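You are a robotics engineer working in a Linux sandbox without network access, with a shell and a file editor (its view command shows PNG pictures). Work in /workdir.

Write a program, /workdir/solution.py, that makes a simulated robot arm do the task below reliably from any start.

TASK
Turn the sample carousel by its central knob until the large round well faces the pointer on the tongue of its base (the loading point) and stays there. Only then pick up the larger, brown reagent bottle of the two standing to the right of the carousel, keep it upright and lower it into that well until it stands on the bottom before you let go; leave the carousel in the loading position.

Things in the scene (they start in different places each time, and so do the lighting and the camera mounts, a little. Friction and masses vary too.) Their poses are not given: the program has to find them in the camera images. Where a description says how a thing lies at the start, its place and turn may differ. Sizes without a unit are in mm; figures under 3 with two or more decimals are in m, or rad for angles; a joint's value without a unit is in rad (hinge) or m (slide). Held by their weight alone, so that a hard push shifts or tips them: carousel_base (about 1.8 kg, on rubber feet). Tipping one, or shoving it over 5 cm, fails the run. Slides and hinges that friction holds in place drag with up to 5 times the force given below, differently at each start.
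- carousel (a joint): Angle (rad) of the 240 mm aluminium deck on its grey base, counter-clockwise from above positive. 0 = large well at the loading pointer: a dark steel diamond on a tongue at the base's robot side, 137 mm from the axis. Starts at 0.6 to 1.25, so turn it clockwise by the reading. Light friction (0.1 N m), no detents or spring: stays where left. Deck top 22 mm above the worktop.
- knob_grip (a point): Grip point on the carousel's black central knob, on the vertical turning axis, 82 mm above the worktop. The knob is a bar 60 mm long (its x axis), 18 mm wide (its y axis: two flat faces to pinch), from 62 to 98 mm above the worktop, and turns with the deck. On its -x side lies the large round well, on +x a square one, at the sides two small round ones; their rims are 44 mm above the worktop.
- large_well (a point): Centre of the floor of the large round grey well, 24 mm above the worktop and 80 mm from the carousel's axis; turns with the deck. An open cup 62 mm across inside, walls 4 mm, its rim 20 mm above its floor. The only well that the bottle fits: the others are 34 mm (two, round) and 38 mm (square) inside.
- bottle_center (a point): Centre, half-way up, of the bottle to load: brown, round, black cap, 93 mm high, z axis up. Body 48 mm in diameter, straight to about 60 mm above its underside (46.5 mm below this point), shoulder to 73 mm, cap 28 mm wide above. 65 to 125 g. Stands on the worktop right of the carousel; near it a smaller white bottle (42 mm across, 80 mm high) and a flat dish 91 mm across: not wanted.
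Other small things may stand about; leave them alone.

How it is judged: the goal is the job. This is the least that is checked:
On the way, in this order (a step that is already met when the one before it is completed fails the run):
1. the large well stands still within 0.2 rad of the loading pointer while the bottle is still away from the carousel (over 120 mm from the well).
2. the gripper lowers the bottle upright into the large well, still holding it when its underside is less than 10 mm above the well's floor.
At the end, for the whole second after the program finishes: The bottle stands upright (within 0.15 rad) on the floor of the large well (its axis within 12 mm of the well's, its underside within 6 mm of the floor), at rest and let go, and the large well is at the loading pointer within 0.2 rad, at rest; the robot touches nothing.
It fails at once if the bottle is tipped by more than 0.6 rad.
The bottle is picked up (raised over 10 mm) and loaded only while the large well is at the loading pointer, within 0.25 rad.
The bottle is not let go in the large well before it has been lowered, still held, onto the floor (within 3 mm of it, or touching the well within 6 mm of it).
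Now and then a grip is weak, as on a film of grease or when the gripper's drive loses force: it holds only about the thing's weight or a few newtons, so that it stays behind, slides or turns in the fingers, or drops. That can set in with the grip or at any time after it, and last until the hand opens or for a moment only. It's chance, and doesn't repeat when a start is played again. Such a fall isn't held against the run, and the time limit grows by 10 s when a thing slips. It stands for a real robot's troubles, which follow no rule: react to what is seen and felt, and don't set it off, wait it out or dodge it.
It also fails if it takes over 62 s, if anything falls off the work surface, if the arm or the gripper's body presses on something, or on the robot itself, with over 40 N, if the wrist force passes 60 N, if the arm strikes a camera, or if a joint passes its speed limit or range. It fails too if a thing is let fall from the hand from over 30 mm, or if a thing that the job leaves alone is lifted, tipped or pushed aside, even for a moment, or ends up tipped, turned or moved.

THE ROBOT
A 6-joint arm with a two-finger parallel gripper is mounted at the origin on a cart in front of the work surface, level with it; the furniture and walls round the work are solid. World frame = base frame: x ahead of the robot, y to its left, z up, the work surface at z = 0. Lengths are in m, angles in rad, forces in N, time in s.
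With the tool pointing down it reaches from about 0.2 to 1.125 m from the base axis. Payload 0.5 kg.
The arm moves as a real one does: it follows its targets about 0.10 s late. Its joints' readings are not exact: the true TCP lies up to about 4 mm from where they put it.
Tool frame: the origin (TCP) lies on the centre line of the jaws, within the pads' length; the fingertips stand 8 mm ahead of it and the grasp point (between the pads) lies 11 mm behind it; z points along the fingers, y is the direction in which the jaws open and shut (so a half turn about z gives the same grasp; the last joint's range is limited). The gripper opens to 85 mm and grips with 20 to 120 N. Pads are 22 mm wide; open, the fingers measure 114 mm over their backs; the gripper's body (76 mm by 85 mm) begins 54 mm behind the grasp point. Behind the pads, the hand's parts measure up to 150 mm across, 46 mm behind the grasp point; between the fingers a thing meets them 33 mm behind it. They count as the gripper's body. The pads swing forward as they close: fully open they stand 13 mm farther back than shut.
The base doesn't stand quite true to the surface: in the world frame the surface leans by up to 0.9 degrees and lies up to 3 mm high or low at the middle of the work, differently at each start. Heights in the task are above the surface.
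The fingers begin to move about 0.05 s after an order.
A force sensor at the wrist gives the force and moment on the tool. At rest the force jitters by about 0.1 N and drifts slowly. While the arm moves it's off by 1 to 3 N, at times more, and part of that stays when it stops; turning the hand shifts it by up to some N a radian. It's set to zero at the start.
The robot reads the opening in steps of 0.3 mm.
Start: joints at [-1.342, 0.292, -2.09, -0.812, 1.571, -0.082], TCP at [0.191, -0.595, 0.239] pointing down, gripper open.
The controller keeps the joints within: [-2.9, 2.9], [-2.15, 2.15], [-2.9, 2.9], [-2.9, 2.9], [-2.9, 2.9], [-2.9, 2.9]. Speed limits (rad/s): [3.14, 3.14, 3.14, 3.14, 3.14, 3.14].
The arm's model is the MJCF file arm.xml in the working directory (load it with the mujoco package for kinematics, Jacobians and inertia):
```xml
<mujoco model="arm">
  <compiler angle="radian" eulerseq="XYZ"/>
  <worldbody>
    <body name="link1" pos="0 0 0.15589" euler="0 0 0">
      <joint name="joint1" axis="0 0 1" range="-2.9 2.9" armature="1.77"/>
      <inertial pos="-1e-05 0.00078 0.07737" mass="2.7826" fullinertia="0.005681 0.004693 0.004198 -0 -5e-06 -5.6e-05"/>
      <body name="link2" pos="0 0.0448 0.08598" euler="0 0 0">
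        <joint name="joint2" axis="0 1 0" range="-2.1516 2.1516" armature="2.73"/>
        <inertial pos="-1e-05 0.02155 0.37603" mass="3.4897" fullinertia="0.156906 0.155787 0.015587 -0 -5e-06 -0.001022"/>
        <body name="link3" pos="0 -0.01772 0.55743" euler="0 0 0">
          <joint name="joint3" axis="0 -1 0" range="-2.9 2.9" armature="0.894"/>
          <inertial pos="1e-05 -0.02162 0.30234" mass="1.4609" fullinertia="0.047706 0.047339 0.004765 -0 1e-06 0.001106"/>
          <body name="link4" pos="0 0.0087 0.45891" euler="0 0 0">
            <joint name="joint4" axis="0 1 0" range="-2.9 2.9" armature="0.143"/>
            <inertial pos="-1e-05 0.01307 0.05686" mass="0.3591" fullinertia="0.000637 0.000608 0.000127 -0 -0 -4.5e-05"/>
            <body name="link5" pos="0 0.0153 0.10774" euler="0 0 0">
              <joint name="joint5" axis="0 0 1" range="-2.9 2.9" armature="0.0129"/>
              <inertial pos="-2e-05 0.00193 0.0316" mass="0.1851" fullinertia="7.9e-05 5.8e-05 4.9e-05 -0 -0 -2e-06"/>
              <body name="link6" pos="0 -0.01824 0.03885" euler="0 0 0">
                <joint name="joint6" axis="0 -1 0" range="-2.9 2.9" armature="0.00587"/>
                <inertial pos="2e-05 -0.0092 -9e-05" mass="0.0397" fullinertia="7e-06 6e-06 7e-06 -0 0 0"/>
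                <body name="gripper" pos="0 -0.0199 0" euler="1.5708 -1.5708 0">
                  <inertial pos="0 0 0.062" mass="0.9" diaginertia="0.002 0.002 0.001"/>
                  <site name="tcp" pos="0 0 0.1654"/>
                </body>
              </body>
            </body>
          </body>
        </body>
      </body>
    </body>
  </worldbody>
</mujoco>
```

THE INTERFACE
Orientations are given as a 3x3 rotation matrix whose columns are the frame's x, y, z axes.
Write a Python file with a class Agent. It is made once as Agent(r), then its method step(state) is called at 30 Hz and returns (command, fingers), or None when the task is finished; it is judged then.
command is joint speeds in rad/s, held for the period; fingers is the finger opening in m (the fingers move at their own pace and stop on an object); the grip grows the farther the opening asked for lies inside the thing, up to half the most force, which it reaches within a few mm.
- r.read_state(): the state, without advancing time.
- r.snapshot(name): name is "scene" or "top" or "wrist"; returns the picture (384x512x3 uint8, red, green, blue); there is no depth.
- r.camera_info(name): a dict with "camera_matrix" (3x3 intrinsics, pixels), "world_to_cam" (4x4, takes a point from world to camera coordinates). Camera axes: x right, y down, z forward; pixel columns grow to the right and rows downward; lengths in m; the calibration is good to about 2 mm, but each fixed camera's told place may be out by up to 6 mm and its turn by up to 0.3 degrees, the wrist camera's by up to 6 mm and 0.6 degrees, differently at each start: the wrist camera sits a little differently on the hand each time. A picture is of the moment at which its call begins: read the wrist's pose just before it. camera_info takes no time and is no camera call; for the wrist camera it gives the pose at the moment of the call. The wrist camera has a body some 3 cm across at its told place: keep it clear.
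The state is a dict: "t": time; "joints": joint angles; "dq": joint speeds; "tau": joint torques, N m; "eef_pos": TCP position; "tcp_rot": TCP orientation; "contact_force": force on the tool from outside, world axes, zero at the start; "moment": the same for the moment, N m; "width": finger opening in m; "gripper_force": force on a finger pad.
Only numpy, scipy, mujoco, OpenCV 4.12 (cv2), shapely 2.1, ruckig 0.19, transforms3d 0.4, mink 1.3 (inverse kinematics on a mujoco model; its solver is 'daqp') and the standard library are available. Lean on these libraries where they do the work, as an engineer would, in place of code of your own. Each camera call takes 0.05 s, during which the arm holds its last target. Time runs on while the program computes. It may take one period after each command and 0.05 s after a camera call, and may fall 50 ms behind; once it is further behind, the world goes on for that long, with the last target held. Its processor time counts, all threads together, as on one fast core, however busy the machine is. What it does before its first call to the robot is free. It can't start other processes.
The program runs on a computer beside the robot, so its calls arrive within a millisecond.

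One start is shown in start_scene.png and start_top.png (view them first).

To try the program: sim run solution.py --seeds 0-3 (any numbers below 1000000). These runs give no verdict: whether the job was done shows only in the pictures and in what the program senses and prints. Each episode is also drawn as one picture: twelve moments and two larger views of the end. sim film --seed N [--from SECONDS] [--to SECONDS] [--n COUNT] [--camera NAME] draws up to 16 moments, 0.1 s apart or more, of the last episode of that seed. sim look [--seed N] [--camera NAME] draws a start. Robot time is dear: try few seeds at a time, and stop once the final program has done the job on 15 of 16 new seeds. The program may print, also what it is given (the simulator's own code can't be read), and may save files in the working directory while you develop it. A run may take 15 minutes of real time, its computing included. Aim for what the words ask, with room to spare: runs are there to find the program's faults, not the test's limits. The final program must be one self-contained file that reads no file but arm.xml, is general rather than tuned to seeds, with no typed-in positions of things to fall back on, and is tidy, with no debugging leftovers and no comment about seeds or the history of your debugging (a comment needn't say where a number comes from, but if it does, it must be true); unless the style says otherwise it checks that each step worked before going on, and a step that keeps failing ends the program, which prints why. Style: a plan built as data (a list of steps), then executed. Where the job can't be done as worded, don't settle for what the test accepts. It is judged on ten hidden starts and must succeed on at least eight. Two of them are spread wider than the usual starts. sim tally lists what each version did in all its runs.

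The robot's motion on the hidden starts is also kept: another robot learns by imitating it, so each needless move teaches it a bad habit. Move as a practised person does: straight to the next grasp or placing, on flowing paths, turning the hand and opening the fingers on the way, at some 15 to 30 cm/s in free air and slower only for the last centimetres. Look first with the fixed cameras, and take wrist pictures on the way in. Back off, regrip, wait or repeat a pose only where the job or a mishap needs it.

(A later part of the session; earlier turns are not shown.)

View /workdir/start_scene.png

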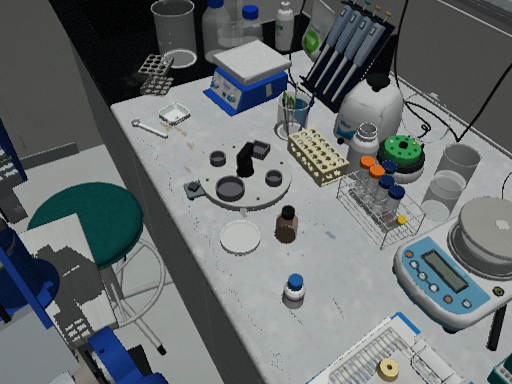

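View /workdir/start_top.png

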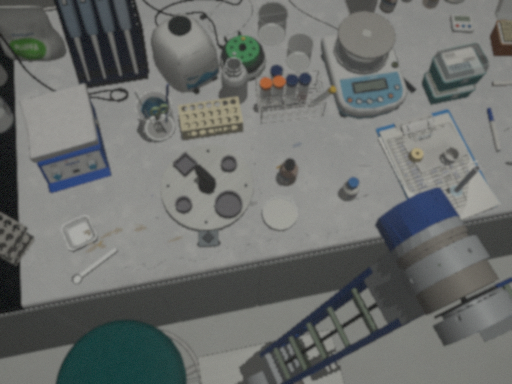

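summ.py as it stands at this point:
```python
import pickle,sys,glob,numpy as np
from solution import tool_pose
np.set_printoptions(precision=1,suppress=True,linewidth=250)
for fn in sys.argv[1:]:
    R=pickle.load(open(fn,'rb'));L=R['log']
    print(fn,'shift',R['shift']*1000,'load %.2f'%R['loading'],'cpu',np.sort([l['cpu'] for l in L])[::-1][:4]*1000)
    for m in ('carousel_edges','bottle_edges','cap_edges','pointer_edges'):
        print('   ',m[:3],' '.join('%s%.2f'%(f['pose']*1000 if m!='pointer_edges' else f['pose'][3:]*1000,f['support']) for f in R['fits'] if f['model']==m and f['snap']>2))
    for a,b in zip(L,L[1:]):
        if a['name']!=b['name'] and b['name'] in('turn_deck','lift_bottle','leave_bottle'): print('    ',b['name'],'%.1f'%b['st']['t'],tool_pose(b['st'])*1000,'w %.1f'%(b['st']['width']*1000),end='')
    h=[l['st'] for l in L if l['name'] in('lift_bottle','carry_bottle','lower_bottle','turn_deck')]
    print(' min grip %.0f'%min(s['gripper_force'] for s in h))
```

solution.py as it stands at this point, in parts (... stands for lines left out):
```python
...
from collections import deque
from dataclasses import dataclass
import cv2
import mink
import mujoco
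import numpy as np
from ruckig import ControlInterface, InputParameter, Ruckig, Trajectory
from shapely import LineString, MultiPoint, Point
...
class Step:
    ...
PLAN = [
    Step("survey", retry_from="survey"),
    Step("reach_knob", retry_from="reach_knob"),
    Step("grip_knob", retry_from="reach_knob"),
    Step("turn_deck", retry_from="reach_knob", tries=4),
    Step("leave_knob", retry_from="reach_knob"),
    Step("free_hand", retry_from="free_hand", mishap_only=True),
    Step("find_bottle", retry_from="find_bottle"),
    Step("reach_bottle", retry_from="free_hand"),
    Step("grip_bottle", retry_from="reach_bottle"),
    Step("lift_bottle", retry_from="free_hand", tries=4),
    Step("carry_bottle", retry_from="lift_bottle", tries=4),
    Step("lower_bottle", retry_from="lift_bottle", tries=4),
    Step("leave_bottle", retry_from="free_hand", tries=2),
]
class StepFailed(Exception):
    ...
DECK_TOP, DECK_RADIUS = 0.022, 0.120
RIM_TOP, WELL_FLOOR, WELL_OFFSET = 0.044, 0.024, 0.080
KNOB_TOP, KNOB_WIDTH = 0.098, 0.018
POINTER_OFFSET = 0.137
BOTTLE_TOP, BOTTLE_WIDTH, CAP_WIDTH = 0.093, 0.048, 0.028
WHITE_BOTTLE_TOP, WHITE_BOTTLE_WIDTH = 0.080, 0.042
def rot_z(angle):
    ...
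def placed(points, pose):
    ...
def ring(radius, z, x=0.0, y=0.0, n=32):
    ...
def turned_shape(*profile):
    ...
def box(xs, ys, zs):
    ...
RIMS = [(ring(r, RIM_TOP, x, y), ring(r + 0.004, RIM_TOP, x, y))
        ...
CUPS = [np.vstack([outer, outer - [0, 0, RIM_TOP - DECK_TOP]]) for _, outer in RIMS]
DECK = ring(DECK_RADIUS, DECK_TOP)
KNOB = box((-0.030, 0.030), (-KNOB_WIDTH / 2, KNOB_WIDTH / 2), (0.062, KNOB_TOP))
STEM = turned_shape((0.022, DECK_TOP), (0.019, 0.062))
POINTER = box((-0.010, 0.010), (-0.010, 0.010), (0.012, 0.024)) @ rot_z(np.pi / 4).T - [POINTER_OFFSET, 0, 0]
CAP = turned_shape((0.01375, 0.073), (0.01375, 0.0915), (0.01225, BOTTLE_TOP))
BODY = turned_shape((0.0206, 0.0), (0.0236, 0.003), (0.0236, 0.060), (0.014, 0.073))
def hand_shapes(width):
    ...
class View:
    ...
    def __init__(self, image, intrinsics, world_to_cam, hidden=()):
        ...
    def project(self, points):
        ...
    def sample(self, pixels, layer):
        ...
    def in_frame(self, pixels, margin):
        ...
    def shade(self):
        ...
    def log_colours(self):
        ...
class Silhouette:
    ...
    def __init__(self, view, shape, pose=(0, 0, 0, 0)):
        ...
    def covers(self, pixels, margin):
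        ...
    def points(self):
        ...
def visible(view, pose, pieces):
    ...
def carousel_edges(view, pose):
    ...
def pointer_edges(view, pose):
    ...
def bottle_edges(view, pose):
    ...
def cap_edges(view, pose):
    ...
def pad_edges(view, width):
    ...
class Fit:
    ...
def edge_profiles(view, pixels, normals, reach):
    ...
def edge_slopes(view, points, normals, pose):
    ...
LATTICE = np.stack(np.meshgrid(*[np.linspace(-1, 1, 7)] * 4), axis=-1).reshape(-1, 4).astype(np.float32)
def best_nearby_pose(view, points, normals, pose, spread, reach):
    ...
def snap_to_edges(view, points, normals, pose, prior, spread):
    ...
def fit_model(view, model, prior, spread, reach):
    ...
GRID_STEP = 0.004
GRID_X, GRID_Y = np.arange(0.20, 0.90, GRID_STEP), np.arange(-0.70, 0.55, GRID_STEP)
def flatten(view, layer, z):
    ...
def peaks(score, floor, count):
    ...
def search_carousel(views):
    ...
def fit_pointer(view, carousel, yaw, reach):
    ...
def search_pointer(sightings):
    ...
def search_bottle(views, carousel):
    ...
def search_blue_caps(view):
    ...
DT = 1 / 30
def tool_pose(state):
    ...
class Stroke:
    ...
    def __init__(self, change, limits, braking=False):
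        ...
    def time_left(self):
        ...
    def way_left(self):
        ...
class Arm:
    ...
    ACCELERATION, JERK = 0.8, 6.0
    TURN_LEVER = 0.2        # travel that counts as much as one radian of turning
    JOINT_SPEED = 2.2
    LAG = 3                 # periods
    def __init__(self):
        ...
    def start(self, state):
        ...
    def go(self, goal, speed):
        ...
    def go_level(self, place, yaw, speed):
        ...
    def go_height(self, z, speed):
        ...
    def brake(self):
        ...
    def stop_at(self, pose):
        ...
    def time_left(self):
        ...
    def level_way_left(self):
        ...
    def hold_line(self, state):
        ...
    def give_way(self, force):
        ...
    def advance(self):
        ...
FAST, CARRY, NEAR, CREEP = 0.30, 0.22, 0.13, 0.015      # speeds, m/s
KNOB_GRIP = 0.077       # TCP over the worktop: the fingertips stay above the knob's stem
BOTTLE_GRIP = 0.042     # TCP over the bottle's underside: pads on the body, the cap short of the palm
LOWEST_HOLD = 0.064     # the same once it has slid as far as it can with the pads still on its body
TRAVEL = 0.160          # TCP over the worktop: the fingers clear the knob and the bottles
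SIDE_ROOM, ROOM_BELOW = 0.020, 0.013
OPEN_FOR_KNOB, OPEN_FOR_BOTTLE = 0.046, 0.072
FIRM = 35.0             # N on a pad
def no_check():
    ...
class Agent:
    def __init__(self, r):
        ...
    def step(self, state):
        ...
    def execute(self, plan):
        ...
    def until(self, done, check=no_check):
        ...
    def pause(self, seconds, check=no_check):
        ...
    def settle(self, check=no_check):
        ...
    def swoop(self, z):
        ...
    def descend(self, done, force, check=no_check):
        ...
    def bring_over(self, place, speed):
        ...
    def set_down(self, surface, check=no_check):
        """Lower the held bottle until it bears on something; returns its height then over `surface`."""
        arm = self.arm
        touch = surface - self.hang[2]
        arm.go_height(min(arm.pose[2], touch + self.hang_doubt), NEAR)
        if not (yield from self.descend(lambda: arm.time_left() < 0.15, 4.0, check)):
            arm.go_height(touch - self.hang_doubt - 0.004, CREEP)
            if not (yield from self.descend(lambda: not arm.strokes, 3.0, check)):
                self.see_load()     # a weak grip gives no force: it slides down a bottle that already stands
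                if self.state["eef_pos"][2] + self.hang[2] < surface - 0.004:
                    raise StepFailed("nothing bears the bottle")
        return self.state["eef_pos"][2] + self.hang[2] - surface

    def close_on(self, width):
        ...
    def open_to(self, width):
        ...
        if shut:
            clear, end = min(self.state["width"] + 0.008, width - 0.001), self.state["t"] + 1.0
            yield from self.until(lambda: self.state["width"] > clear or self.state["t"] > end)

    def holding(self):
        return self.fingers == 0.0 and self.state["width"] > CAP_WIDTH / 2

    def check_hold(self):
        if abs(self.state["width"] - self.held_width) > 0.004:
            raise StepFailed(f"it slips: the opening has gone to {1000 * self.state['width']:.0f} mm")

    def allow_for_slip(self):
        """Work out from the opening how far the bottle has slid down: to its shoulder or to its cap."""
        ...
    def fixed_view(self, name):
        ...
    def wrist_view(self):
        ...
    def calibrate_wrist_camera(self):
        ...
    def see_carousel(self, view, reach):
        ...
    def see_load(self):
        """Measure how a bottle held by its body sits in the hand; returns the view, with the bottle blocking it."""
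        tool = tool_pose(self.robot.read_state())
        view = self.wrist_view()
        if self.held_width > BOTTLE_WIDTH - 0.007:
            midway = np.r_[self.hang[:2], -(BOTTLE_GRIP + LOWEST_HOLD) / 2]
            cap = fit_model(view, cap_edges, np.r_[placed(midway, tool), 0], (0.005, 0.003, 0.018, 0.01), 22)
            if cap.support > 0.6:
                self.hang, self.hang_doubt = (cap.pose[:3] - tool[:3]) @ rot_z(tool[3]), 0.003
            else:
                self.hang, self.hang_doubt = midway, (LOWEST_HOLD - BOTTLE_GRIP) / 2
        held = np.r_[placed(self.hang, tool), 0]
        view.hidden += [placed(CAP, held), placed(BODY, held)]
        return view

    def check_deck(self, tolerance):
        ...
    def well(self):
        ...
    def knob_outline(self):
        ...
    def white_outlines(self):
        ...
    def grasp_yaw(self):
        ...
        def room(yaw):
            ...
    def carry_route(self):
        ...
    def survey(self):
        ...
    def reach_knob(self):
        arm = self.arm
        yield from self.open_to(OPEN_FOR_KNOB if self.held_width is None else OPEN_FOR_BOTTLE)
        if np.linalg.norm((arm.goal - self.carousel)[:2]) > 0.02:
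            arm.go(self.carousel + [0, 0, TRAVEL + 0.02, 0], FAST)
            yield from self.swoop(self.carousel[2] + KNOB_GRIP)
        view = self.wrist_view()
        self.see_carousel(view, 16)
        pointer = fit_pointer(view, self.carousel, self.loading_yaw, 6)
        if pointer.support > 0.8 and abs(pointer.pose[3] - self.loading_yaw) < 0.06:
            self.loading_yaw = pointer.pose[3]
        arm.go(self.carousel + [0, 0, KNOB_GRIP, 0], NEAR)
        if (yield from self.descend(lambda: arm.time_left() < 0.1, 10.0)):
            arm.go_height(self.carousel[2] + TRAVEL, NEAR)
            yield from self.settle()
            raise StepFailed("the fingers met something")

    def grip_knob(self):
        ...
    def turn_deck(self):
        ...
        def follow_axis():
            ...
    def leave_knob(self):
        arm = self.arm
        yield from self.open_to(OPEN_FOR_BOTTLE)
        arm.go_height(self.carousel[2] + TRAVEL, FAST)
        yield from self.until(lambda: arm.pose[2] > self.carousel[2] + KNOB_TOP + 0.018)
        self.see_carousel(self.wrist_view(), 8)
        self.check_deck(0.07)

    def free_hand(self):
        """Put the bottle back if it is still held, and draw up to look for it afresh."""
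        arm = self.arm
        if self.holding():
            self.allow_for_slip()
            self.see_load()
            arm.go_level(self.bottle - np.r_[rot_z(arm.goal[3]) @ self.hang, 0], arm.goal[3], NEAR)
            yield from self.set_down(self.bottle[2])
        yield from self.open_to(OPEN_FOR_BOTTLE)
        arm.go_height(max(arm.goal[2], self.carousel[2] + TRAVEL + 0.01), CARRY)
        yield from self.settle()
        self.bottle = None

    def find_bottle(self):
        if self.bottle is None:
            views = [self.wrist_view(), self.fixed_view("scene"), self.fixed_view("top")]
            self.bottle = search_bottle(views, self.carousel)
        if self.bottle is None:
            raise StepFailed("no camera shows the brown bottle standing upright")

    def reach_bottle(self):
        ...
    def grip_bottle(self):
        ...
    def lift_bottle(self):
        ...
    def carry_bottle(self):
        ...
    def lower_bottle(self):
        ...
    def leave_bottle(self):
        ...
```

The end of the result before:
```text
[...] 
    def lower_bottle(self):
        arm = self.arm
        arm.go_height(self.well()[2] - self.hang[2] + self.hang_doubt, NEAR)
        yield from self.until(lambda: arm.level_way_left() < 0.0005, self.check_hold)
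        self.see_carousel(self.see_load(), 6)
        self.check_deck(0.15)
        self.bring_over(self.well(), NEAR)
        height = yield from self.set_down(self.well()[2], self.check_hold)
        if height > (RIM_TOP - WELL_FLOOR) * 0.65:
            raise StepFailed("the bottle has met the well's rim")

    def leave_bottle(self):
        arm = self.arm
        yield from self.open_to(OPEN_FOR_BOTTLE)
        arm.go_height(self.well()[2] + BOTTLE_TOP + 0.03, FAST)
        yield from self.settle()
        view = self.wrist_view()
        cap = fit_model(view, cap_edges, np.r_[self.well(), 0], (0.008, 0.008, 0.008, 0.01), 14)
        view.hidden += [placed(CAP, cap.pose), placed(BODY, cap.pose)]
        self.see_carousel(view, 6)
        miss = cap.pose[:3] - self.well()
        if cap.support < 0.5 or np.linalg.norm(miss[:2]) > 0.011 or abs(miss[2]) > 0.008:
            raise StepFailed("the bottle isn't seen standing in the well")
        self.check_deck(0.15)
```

```bash
cd /workdir; python - <<'E'
s=open('solution.py').read()
def rep(a,b):
    global s
    assert s.count(a)==1,a
    s=s.replace(a,b)
def between(a,b,new):
    global s
    i=s.index(a);j=s.index(b,i);s=s[:i]+new+s[j:]
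between("    def free_hand","    def find_bottle",'''    def free_hand(self):
        """Put the bottle back if it is still held; if it isn't, draw up to look for it afresh."""
        arm = self.arm
        if self.holding():
            self.allow_for_slip()
            self.see_load()
            arm.go_level(self.bottle[:3] - rot_z(arm.goal[3]) @ self.hang, arm.goal[3], NEAR)
            yield from self.set_down(self.bottle[2])
        else:
            self.bottle = None
        yield from self.open_to(OPEN_FOR_BOTTLE)
        if self.bottle is None:
            arm.go_height(max(arm.goal[2], self.carousel[2] + TRAVEL + 0.01), CARRY)
            yield from self.settle()

''')
rep('''            if not (yield from self.descend(lambda: not arm.strokes, 3.0, check)):
                self.see_load()     # a weak grip gives no force: it slides down a bottle that already stands
''','''            felt = yield from self.descend(lambda: not arm.strokes, 3.0, check)
            if not felt and self.held_by_body():
                self.see_load()     # a weak grip gives no force: it slides down a bottle that already stands
''')
rep("        if self.held_width > BOTTLE_WIDTH - 0.007:","        if self.held_by_body():")
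rep('''    def check_hold(self):''','''    def held_by_body(self):
        return self.held_width > BOTTLE_WIDTH - 0.007

    def check_hold(self):''')
rep('''        yield from self.open_to(OPEN_FOR_KNOB if self.held_width is None else OPEN_FOR_BOTTLE)
''','''        regrip = self.held_width is not None        # the knob may then lie askew between the fingers
        yield from self.open_to(OPEN_FOR_BOTTLE if regrip else OPEN_FOR_KNOB)
''')
open('solution.py','w').write(s)
E
mv data/run_* old/
mk(){ (cat solution.py devtail.py; echo "STEP,DELAY,DUR,WIDTH='$2',$3,$4,$5"; cat inj.py) > $1.py; }
mk f_lift lift_bottle 0.2 0.3 0.0482; mk f_grip grip_bottle 0.0 0.8 0.0478
for p in "f_lift 13" "f_grip 8"; do set -- $p; echo == $1; sim run $1.py --seeds $2 | grep -v '^1 run'; done; python summ.py data/run_* | grep -E 'data|grip|bot |cap '
```

```text
== f_lift
seed 13: ran (17.09 s, 0.06 s of it while the program computed)
  peaks (forces smoothed over 0.04 s; joint_speed as a share of its limit): {'wrist_N': 13.3, 'joint_speed': 0.33}
  printed:
    8.8 s: lift_bottle failed: the grip is weak
    15.7 s: the bottle stands in the large well, at the loading point.
    data/run_1799225335923.pkl
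seed 13 drawn, picture: /workdir/pics/film_37_13.png
== f_grip
seed 8: ran (20.89 s, 0.06 s of it while the program computed)
  peaks (forces smoothed over 0.04 s; joint_speed as a share of its limit): {'wrist_N': 19.02, 'joint_speed': 0.34}
  printed:
    10.4 s: grip_bottle failed: the grip is weak
    11.8 s: lift_bottle failed: the grip is weak
    19.5 s: the bottle stands in the large well, at the loading point.
    data/run_1799225396208.pkl
seed 8 drawn, picture: /workdir/pics/film_38_8.png
data/run_1799225335923.pkl shift [ 0.9  2.8 -3.3] load -0.16 cpu [206.5 110.7  62.6  61.3]
    bot [ 619.7 -155.7   -3.4    0. ]0.96 [ 614.9 -155.6   -1.9    0. ]0.95 [ 615.8 -154.    -1.4    0. ]0.98 [ 619.7 -154.8   -1.6    0. ]0.62 [ 614.3 -155.5   -3.6    0. ]0.99
    cap [455.7  55.1  79.2  -0.1]1.00 [458.8  61.1  23.   -0.1]0.96
     turn_deck 4.2 [536.9  50.   76.2 488.8] w 17.2     lift_bottle 8.3 [ 620.3 -156.2   39.1 -159.9] w 45.8     lift_bottle 11.8 [ 615.  -155.7   38.8 -160.1] w 45.6     leave_bottle 14.7 [ 458.8   61.4   65.9 -161.3] w 45.6 min grip 0
data/run_1799225396208.pkl shift [-0.3 -2.3 -2.2] load 0.20 cpu [213.9  60.1  59.4  56.9]
    bot [ 569.9 -332.5   -5.1    0. ]0.99 [ 571.  -332.5   -3.1    0. ]0.93 [ 570.6 -333.6   -3.6   -0. ]0.93
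    cap [ 574.  -333.    84.4    0. ]1.00 [ 571.3 -332.9   -2.     0.1]1.00 [446.3 121.6  80.9   0. ]0.96 [443.1 125.6  20.6   0. ]1.00
     turn_deck 4.5 [ 522.1  141.5   74.9 1367.8] w 17.2     lift_bottle 11.4 [ 569.4 -332.2   37.2  198.8] w 45.8     lift_bottle 14.7 [ 571.7 -335.4   38.3  196.7] w 45.8     leave_bottle 18.5 [443.5 125.9  62.8 200.5] w 45.8 min grip 12
```

```bash
cd /workdir; python -m pyflakes solution.py 2>&1 | head; awk 'length>120' solution.py; sim run solution.py --seeds 2000-2007 | grep -v drawn
```

```text
seed 2000: ran (15.35 s, 0.12 s of it while the program computed)
  peaks (forces smoothed over 0.04 s; joint_speed as a share of its limit): {'wrist_N': 10.16, 'joint_speed': 0.34}
  printed:
    14.0 s: the bottle stands in the large well, at the loading point.
seed 2001: ran (14.58 s, 0.12 s of it while the program computed)
  peaks (forces smoothed over 0.04 s; joint_speed as a share of its limit): {'wrist_N': 21.0, 'joint_speed': 0.34}
  printed:
    13.2 s: the bottle stands in the large well, at the loading point.
seed 2002: ran (15.38 s, 0.12 s of it while the program computed)
  peaks (forces smoothed over 0.04 s; joint_speed as a share of its limit): {'wrist_N': 18.85, 'joint_speed': 0.34}
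  printed:
    14.0 s: the bottle stands in the large well, at the loading point.
seed 2003: ran (14.98 s, 0.12 s of it while the program computed)
  peaks (forces smoothed over 0.04 s; joint_speed as a share of its limit): {'wrist_N': 17.13, 'joint_speed': 0.33}
  printed:
    13.6 s: the bottle stands in the large well, at the loading point.
seed 2004: ran (15.71 s, 0.68 s of it while the program computed)
  peaks (forces smoothed over 0.04 s; joint_speed as a share of its limit): {'wrist_N': 10.93, 'joint_speed': 0.34}
  printed:
    14.4 s: the bottle stands in the large well, at the loading point.
seed 2005: ran (14.85 s, 0.18 s of it while the program computed)
  peaks (forces smoothed over 0.04 s; joint_speed as a share of its limit): {'wrist_N': 8.31, 'joint_speed': 0.33}
  printed:
    13.5 s: the bottle stands in the large well, at the loading point.
seed 2006: ran (15.42 s, 0.12 s of it while the program computed)
  peaks (forces smoothed over 0.04 s; joint_speed as a share of its limit): {'wrist_N': 7.36, 'joint_speed': 0.33}
  printed:
    14.1 s: the bottle stands in the large well, at the loading point.
seed 2007: ran (15.61 s, 0.07 s of it while the program computed)
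  peaks (forces smoothed over 0.04 s; joint_speed as a share of its limit): {'wrist_N': 16.19, 'joint_speed': 0.33}
  printed:
    14.3 s: the bottle stands in the large well, at the loading point.
8 run
```

```bash
cd /workdir; sim run solution.py --seeds 2008-2015 | grep -v drawn; sim tally | tail -2; python - <<'E'
import cv2,glob,numpy as np
ims=[]
for s in range(2000,2016):
    im=cv2.imread(sorted(glob.glob(f'pics/film_*_{s}.png'))[-1])
    o=np.hstack([im[675:1000,150:470],cv2.resize(im[225*2+20:225*3-40,900+50:900+235],(364,325))]);cv2.putText(o,str(s),(5,20),0,.7,(0,0,255),2);ims.append(o)
ims+=[ims[0]*0]*2
cv2.imwrite('z.png',np.vstack([np.hstack(ims[i:i+3]) for i in range(0,18,3)]))
E
```

View /workdir/z.png

```text
seed 2008: ran (14.24 s, 0.14 s of it while the program computed)
  peaks (forces smoothed over 0.04 s; joint_speed as a share of its limit): {'wrist_N': 13.66, 'joint_speed': 0.4}
  printed:
    12.9 s: the bottle stands in the large well, at the loading point.
seed 2009: ran (13.99 s, 0.16 s of it while the program computed)
  peaks (forces smoothed over 0.04 s; joint_speed as a share of its limit): {'wrist_N': 20.64, 'joint_speed': 0.34}
  printed:
    12.6 s: the bottle stands in the large well, at the loading point.
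seed 2010: ran (15.51 s, 0.11 s of it while the program computed)
  peaks (forces smoothed over 0.04 s; joint_speed as a share of its limit): {'wrist_N': 8.91, 'joint_speed': 0.33}
  printed:
    14.2 s: the bottle stands in the large well, at the loading point.
seed 2011: ran (15.63 s, 0.13 s of it while the program computed)
  peaks (forces smoothed over 0.04 s; joint_speed as a share of its limit): {'wrist_N': 19.64, 'joint_speed': 0.34}
  printed:
    14.3 s: the bottle stands in the large well, at the loading point.
seed 2012: ran (15.65 s, 0.12 s of it while the program computed)
  peaks (forces smoothed over 0.04 s; joint_speed as a share of its limit): {'wrist_N': 10.2, 'joint_speed': 0.34}
  printed:
    14.3 s: the bottle stands in the large well, at the loading point.
seed 2013: ran (15.25 s, 0.05 s of it while the program computed)
  peaks (forces smoothed over 0.04 s; joint_speed as a share of its limit): {'wrist_N': 19.47, 'joint_speed': 0.41}
  printed:
    13.9 s: the bottle stands in the large well, at the loading point.
seed 2014: ran (14.75 s, 0.05 s of it while the program computed)
  peaks (forces smoothed over 0.04 s; joint_speed as a share of its limit): {'wrist_N': 8.54, 'joint_speed': 0.33}
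  printed:
    13.4 s: the bottle stands in the large well, at the loading point.
seed 2015: ran (15.77 s, 0.11 s of it while the program computed)
  peaks (forces smoothed over 0.04 s; joint_speed as a share of its limit): {'wrist_N': 13.8, 'joint_speed': 0.33}
  printed:
    14.4 s: the bottle stands in the large well, at the loading point.
8 run
version 14, f_grip.py: 1 runs, on seeds 8; peak wrist force 19 N, highest fall 0 mm, largest shift of a thing to be left alone 0 mm
version 15, solution.py as it stands: 16 runs, on seeds 2000-2015; peak wrist force 21 N, highest fall 0 mm, largest shift of a thing to be left alone 0 mm
```

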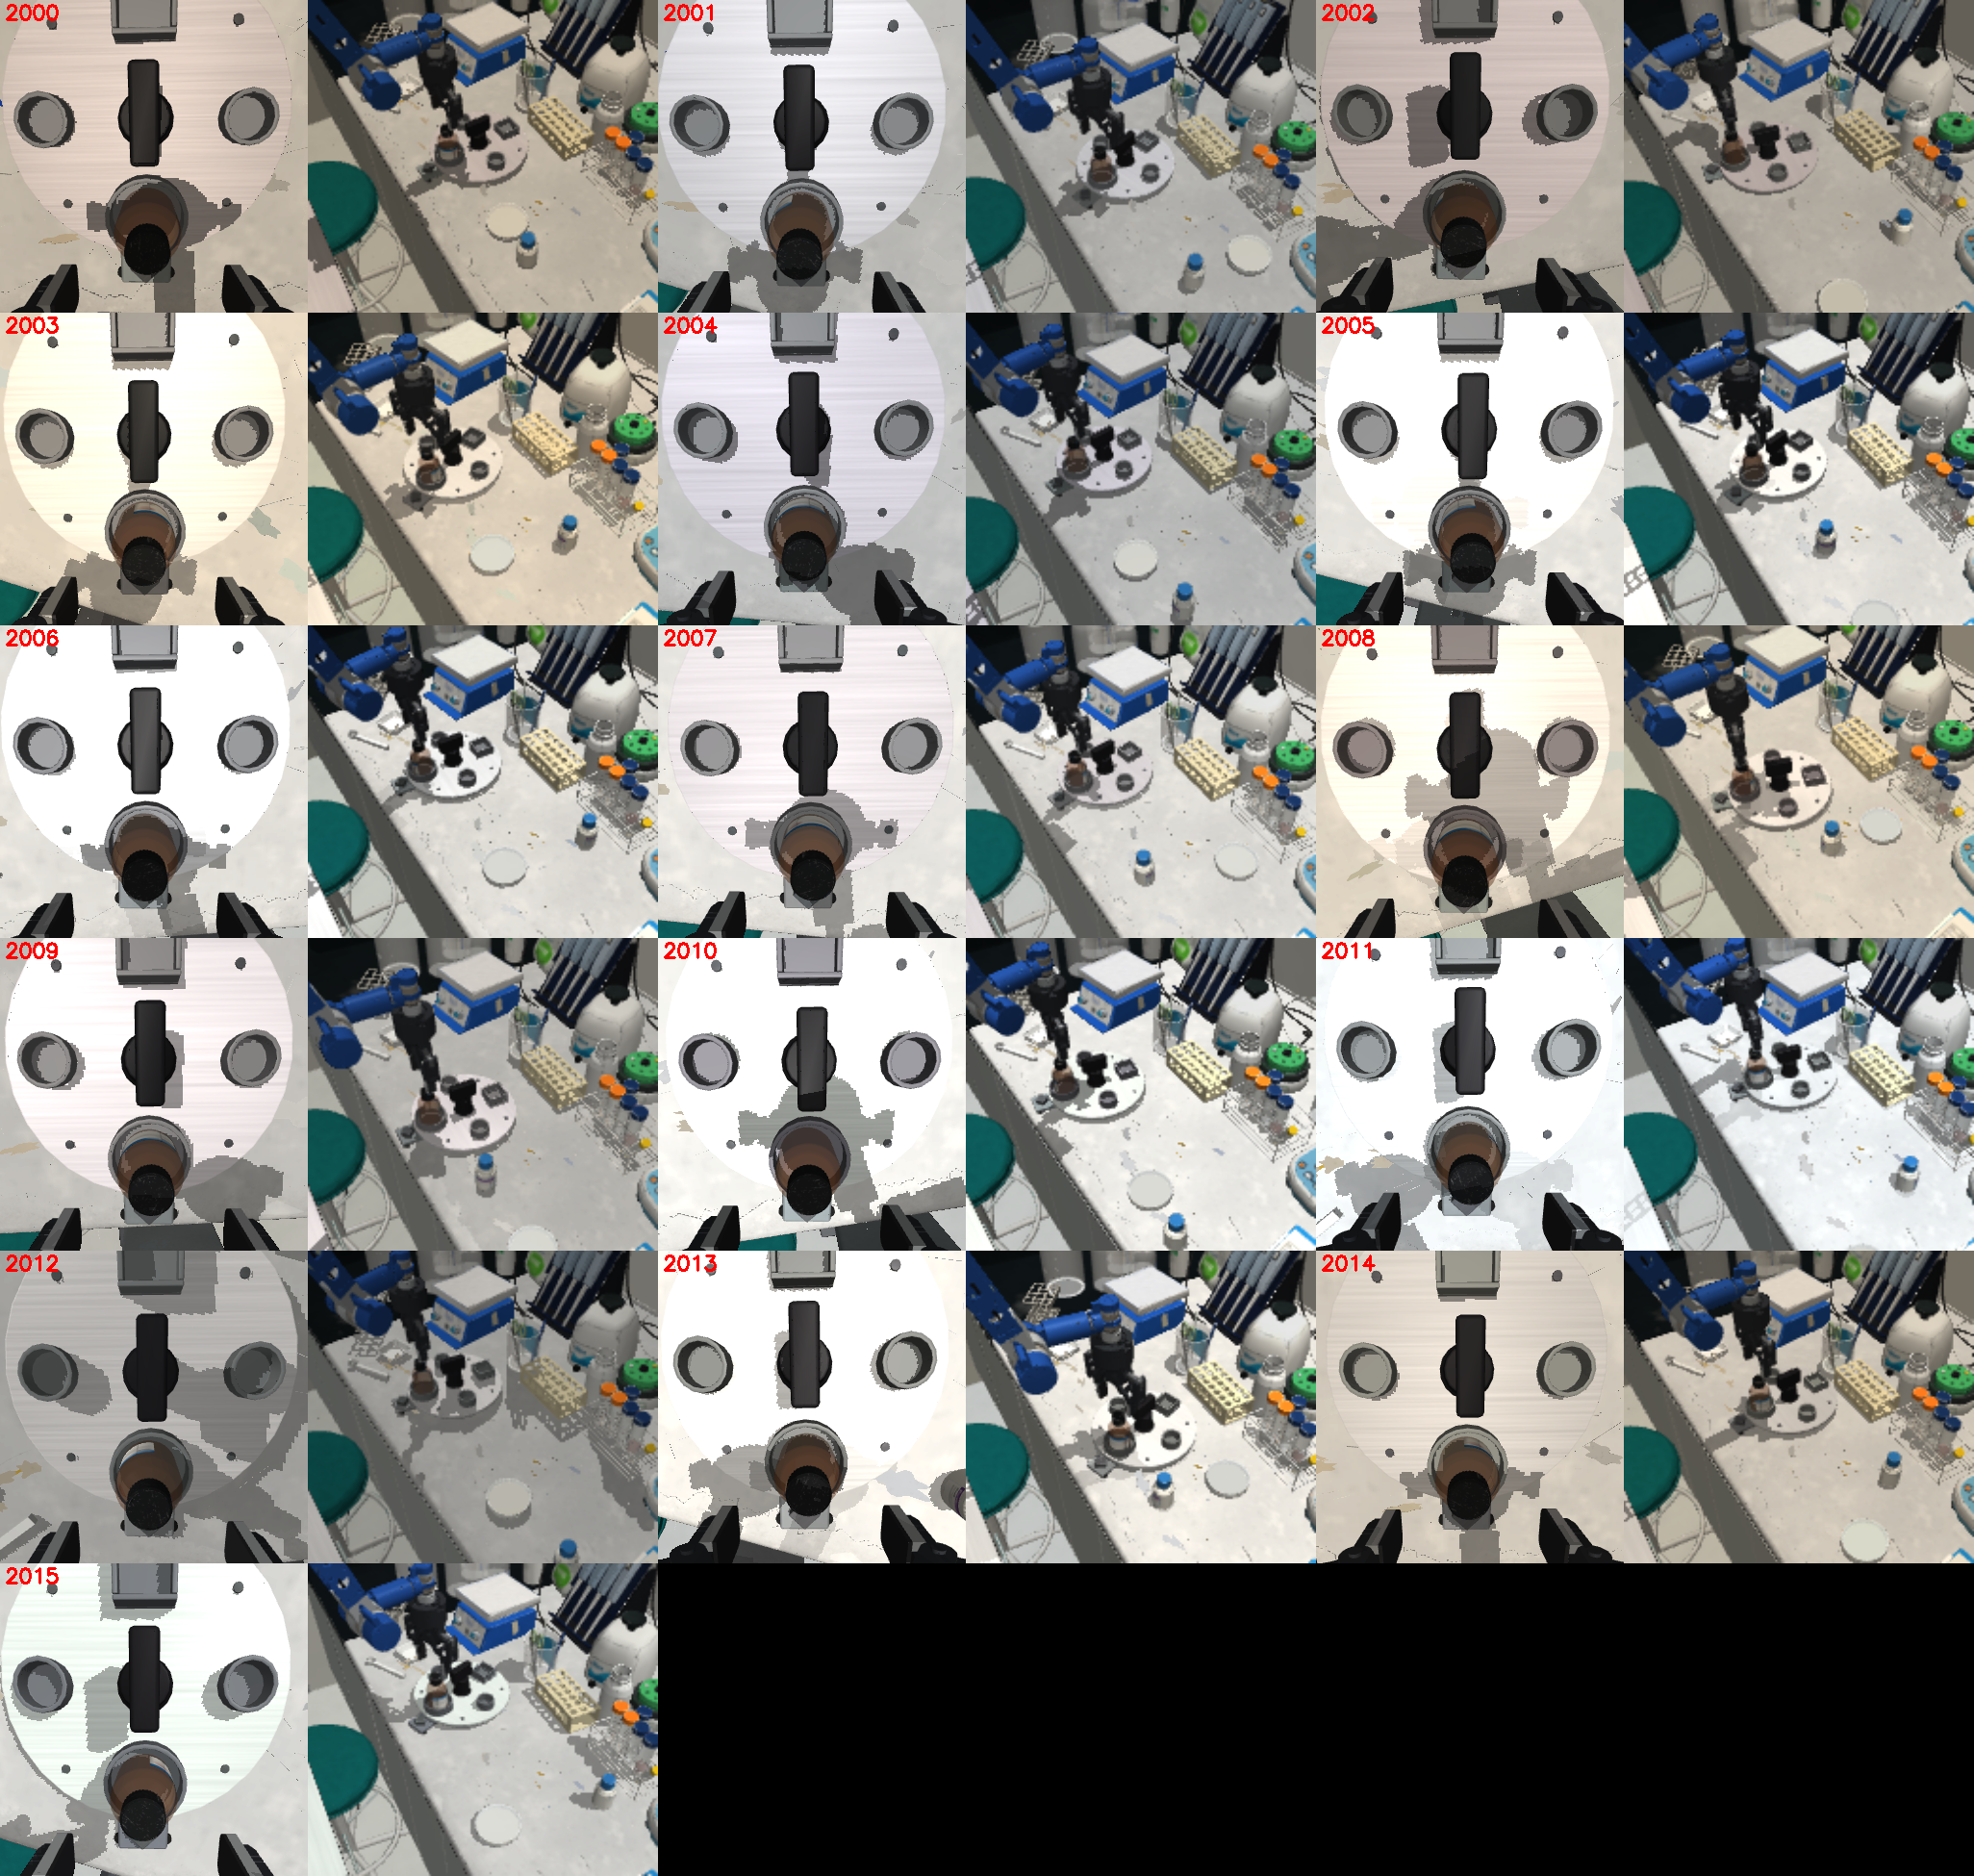

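```bash
cd /workdir; mkdir -p scratch; for f in *.py *.png data old; do case $f in solution.py|start_*.png) ;; *) mv $f scratch/;; esac; done; rm -rf __pycache__; ls; grep -niE 'seed|debug|pickle|open\(|todo' solution.py; wc -l solution.py; python - <<'E'
import ast,re
s=open('solution.py').read();t=ast.parse(s)
names={n.name for n in ast.walk(t) if isinstance(n,(ast.FunctionDef,ast.ClassDef))}|{n.id for n in ast.walk(t) if isinstance(n,ast.Name)}
print('unused:',[n for n in names if len(re.findall(r'\b'+n+r'\b',s))<2])
E
sim tally | tail -1
```

```text
arm.xml
pics
scratch
solution.py
start_scene.png
start_top.png
889 solution.py
unused: ['StopIteration', 'any', 'getattr', 'sorted', 'Exception', 'next', 'list', 'dict', 'bool']
version 15, solution.py as it stands: 16 runs, on seeds 2000-2015; peak wrist force 21 N, highest fall 0 mm, largest shift of a thing to be left alone 0 mm
```

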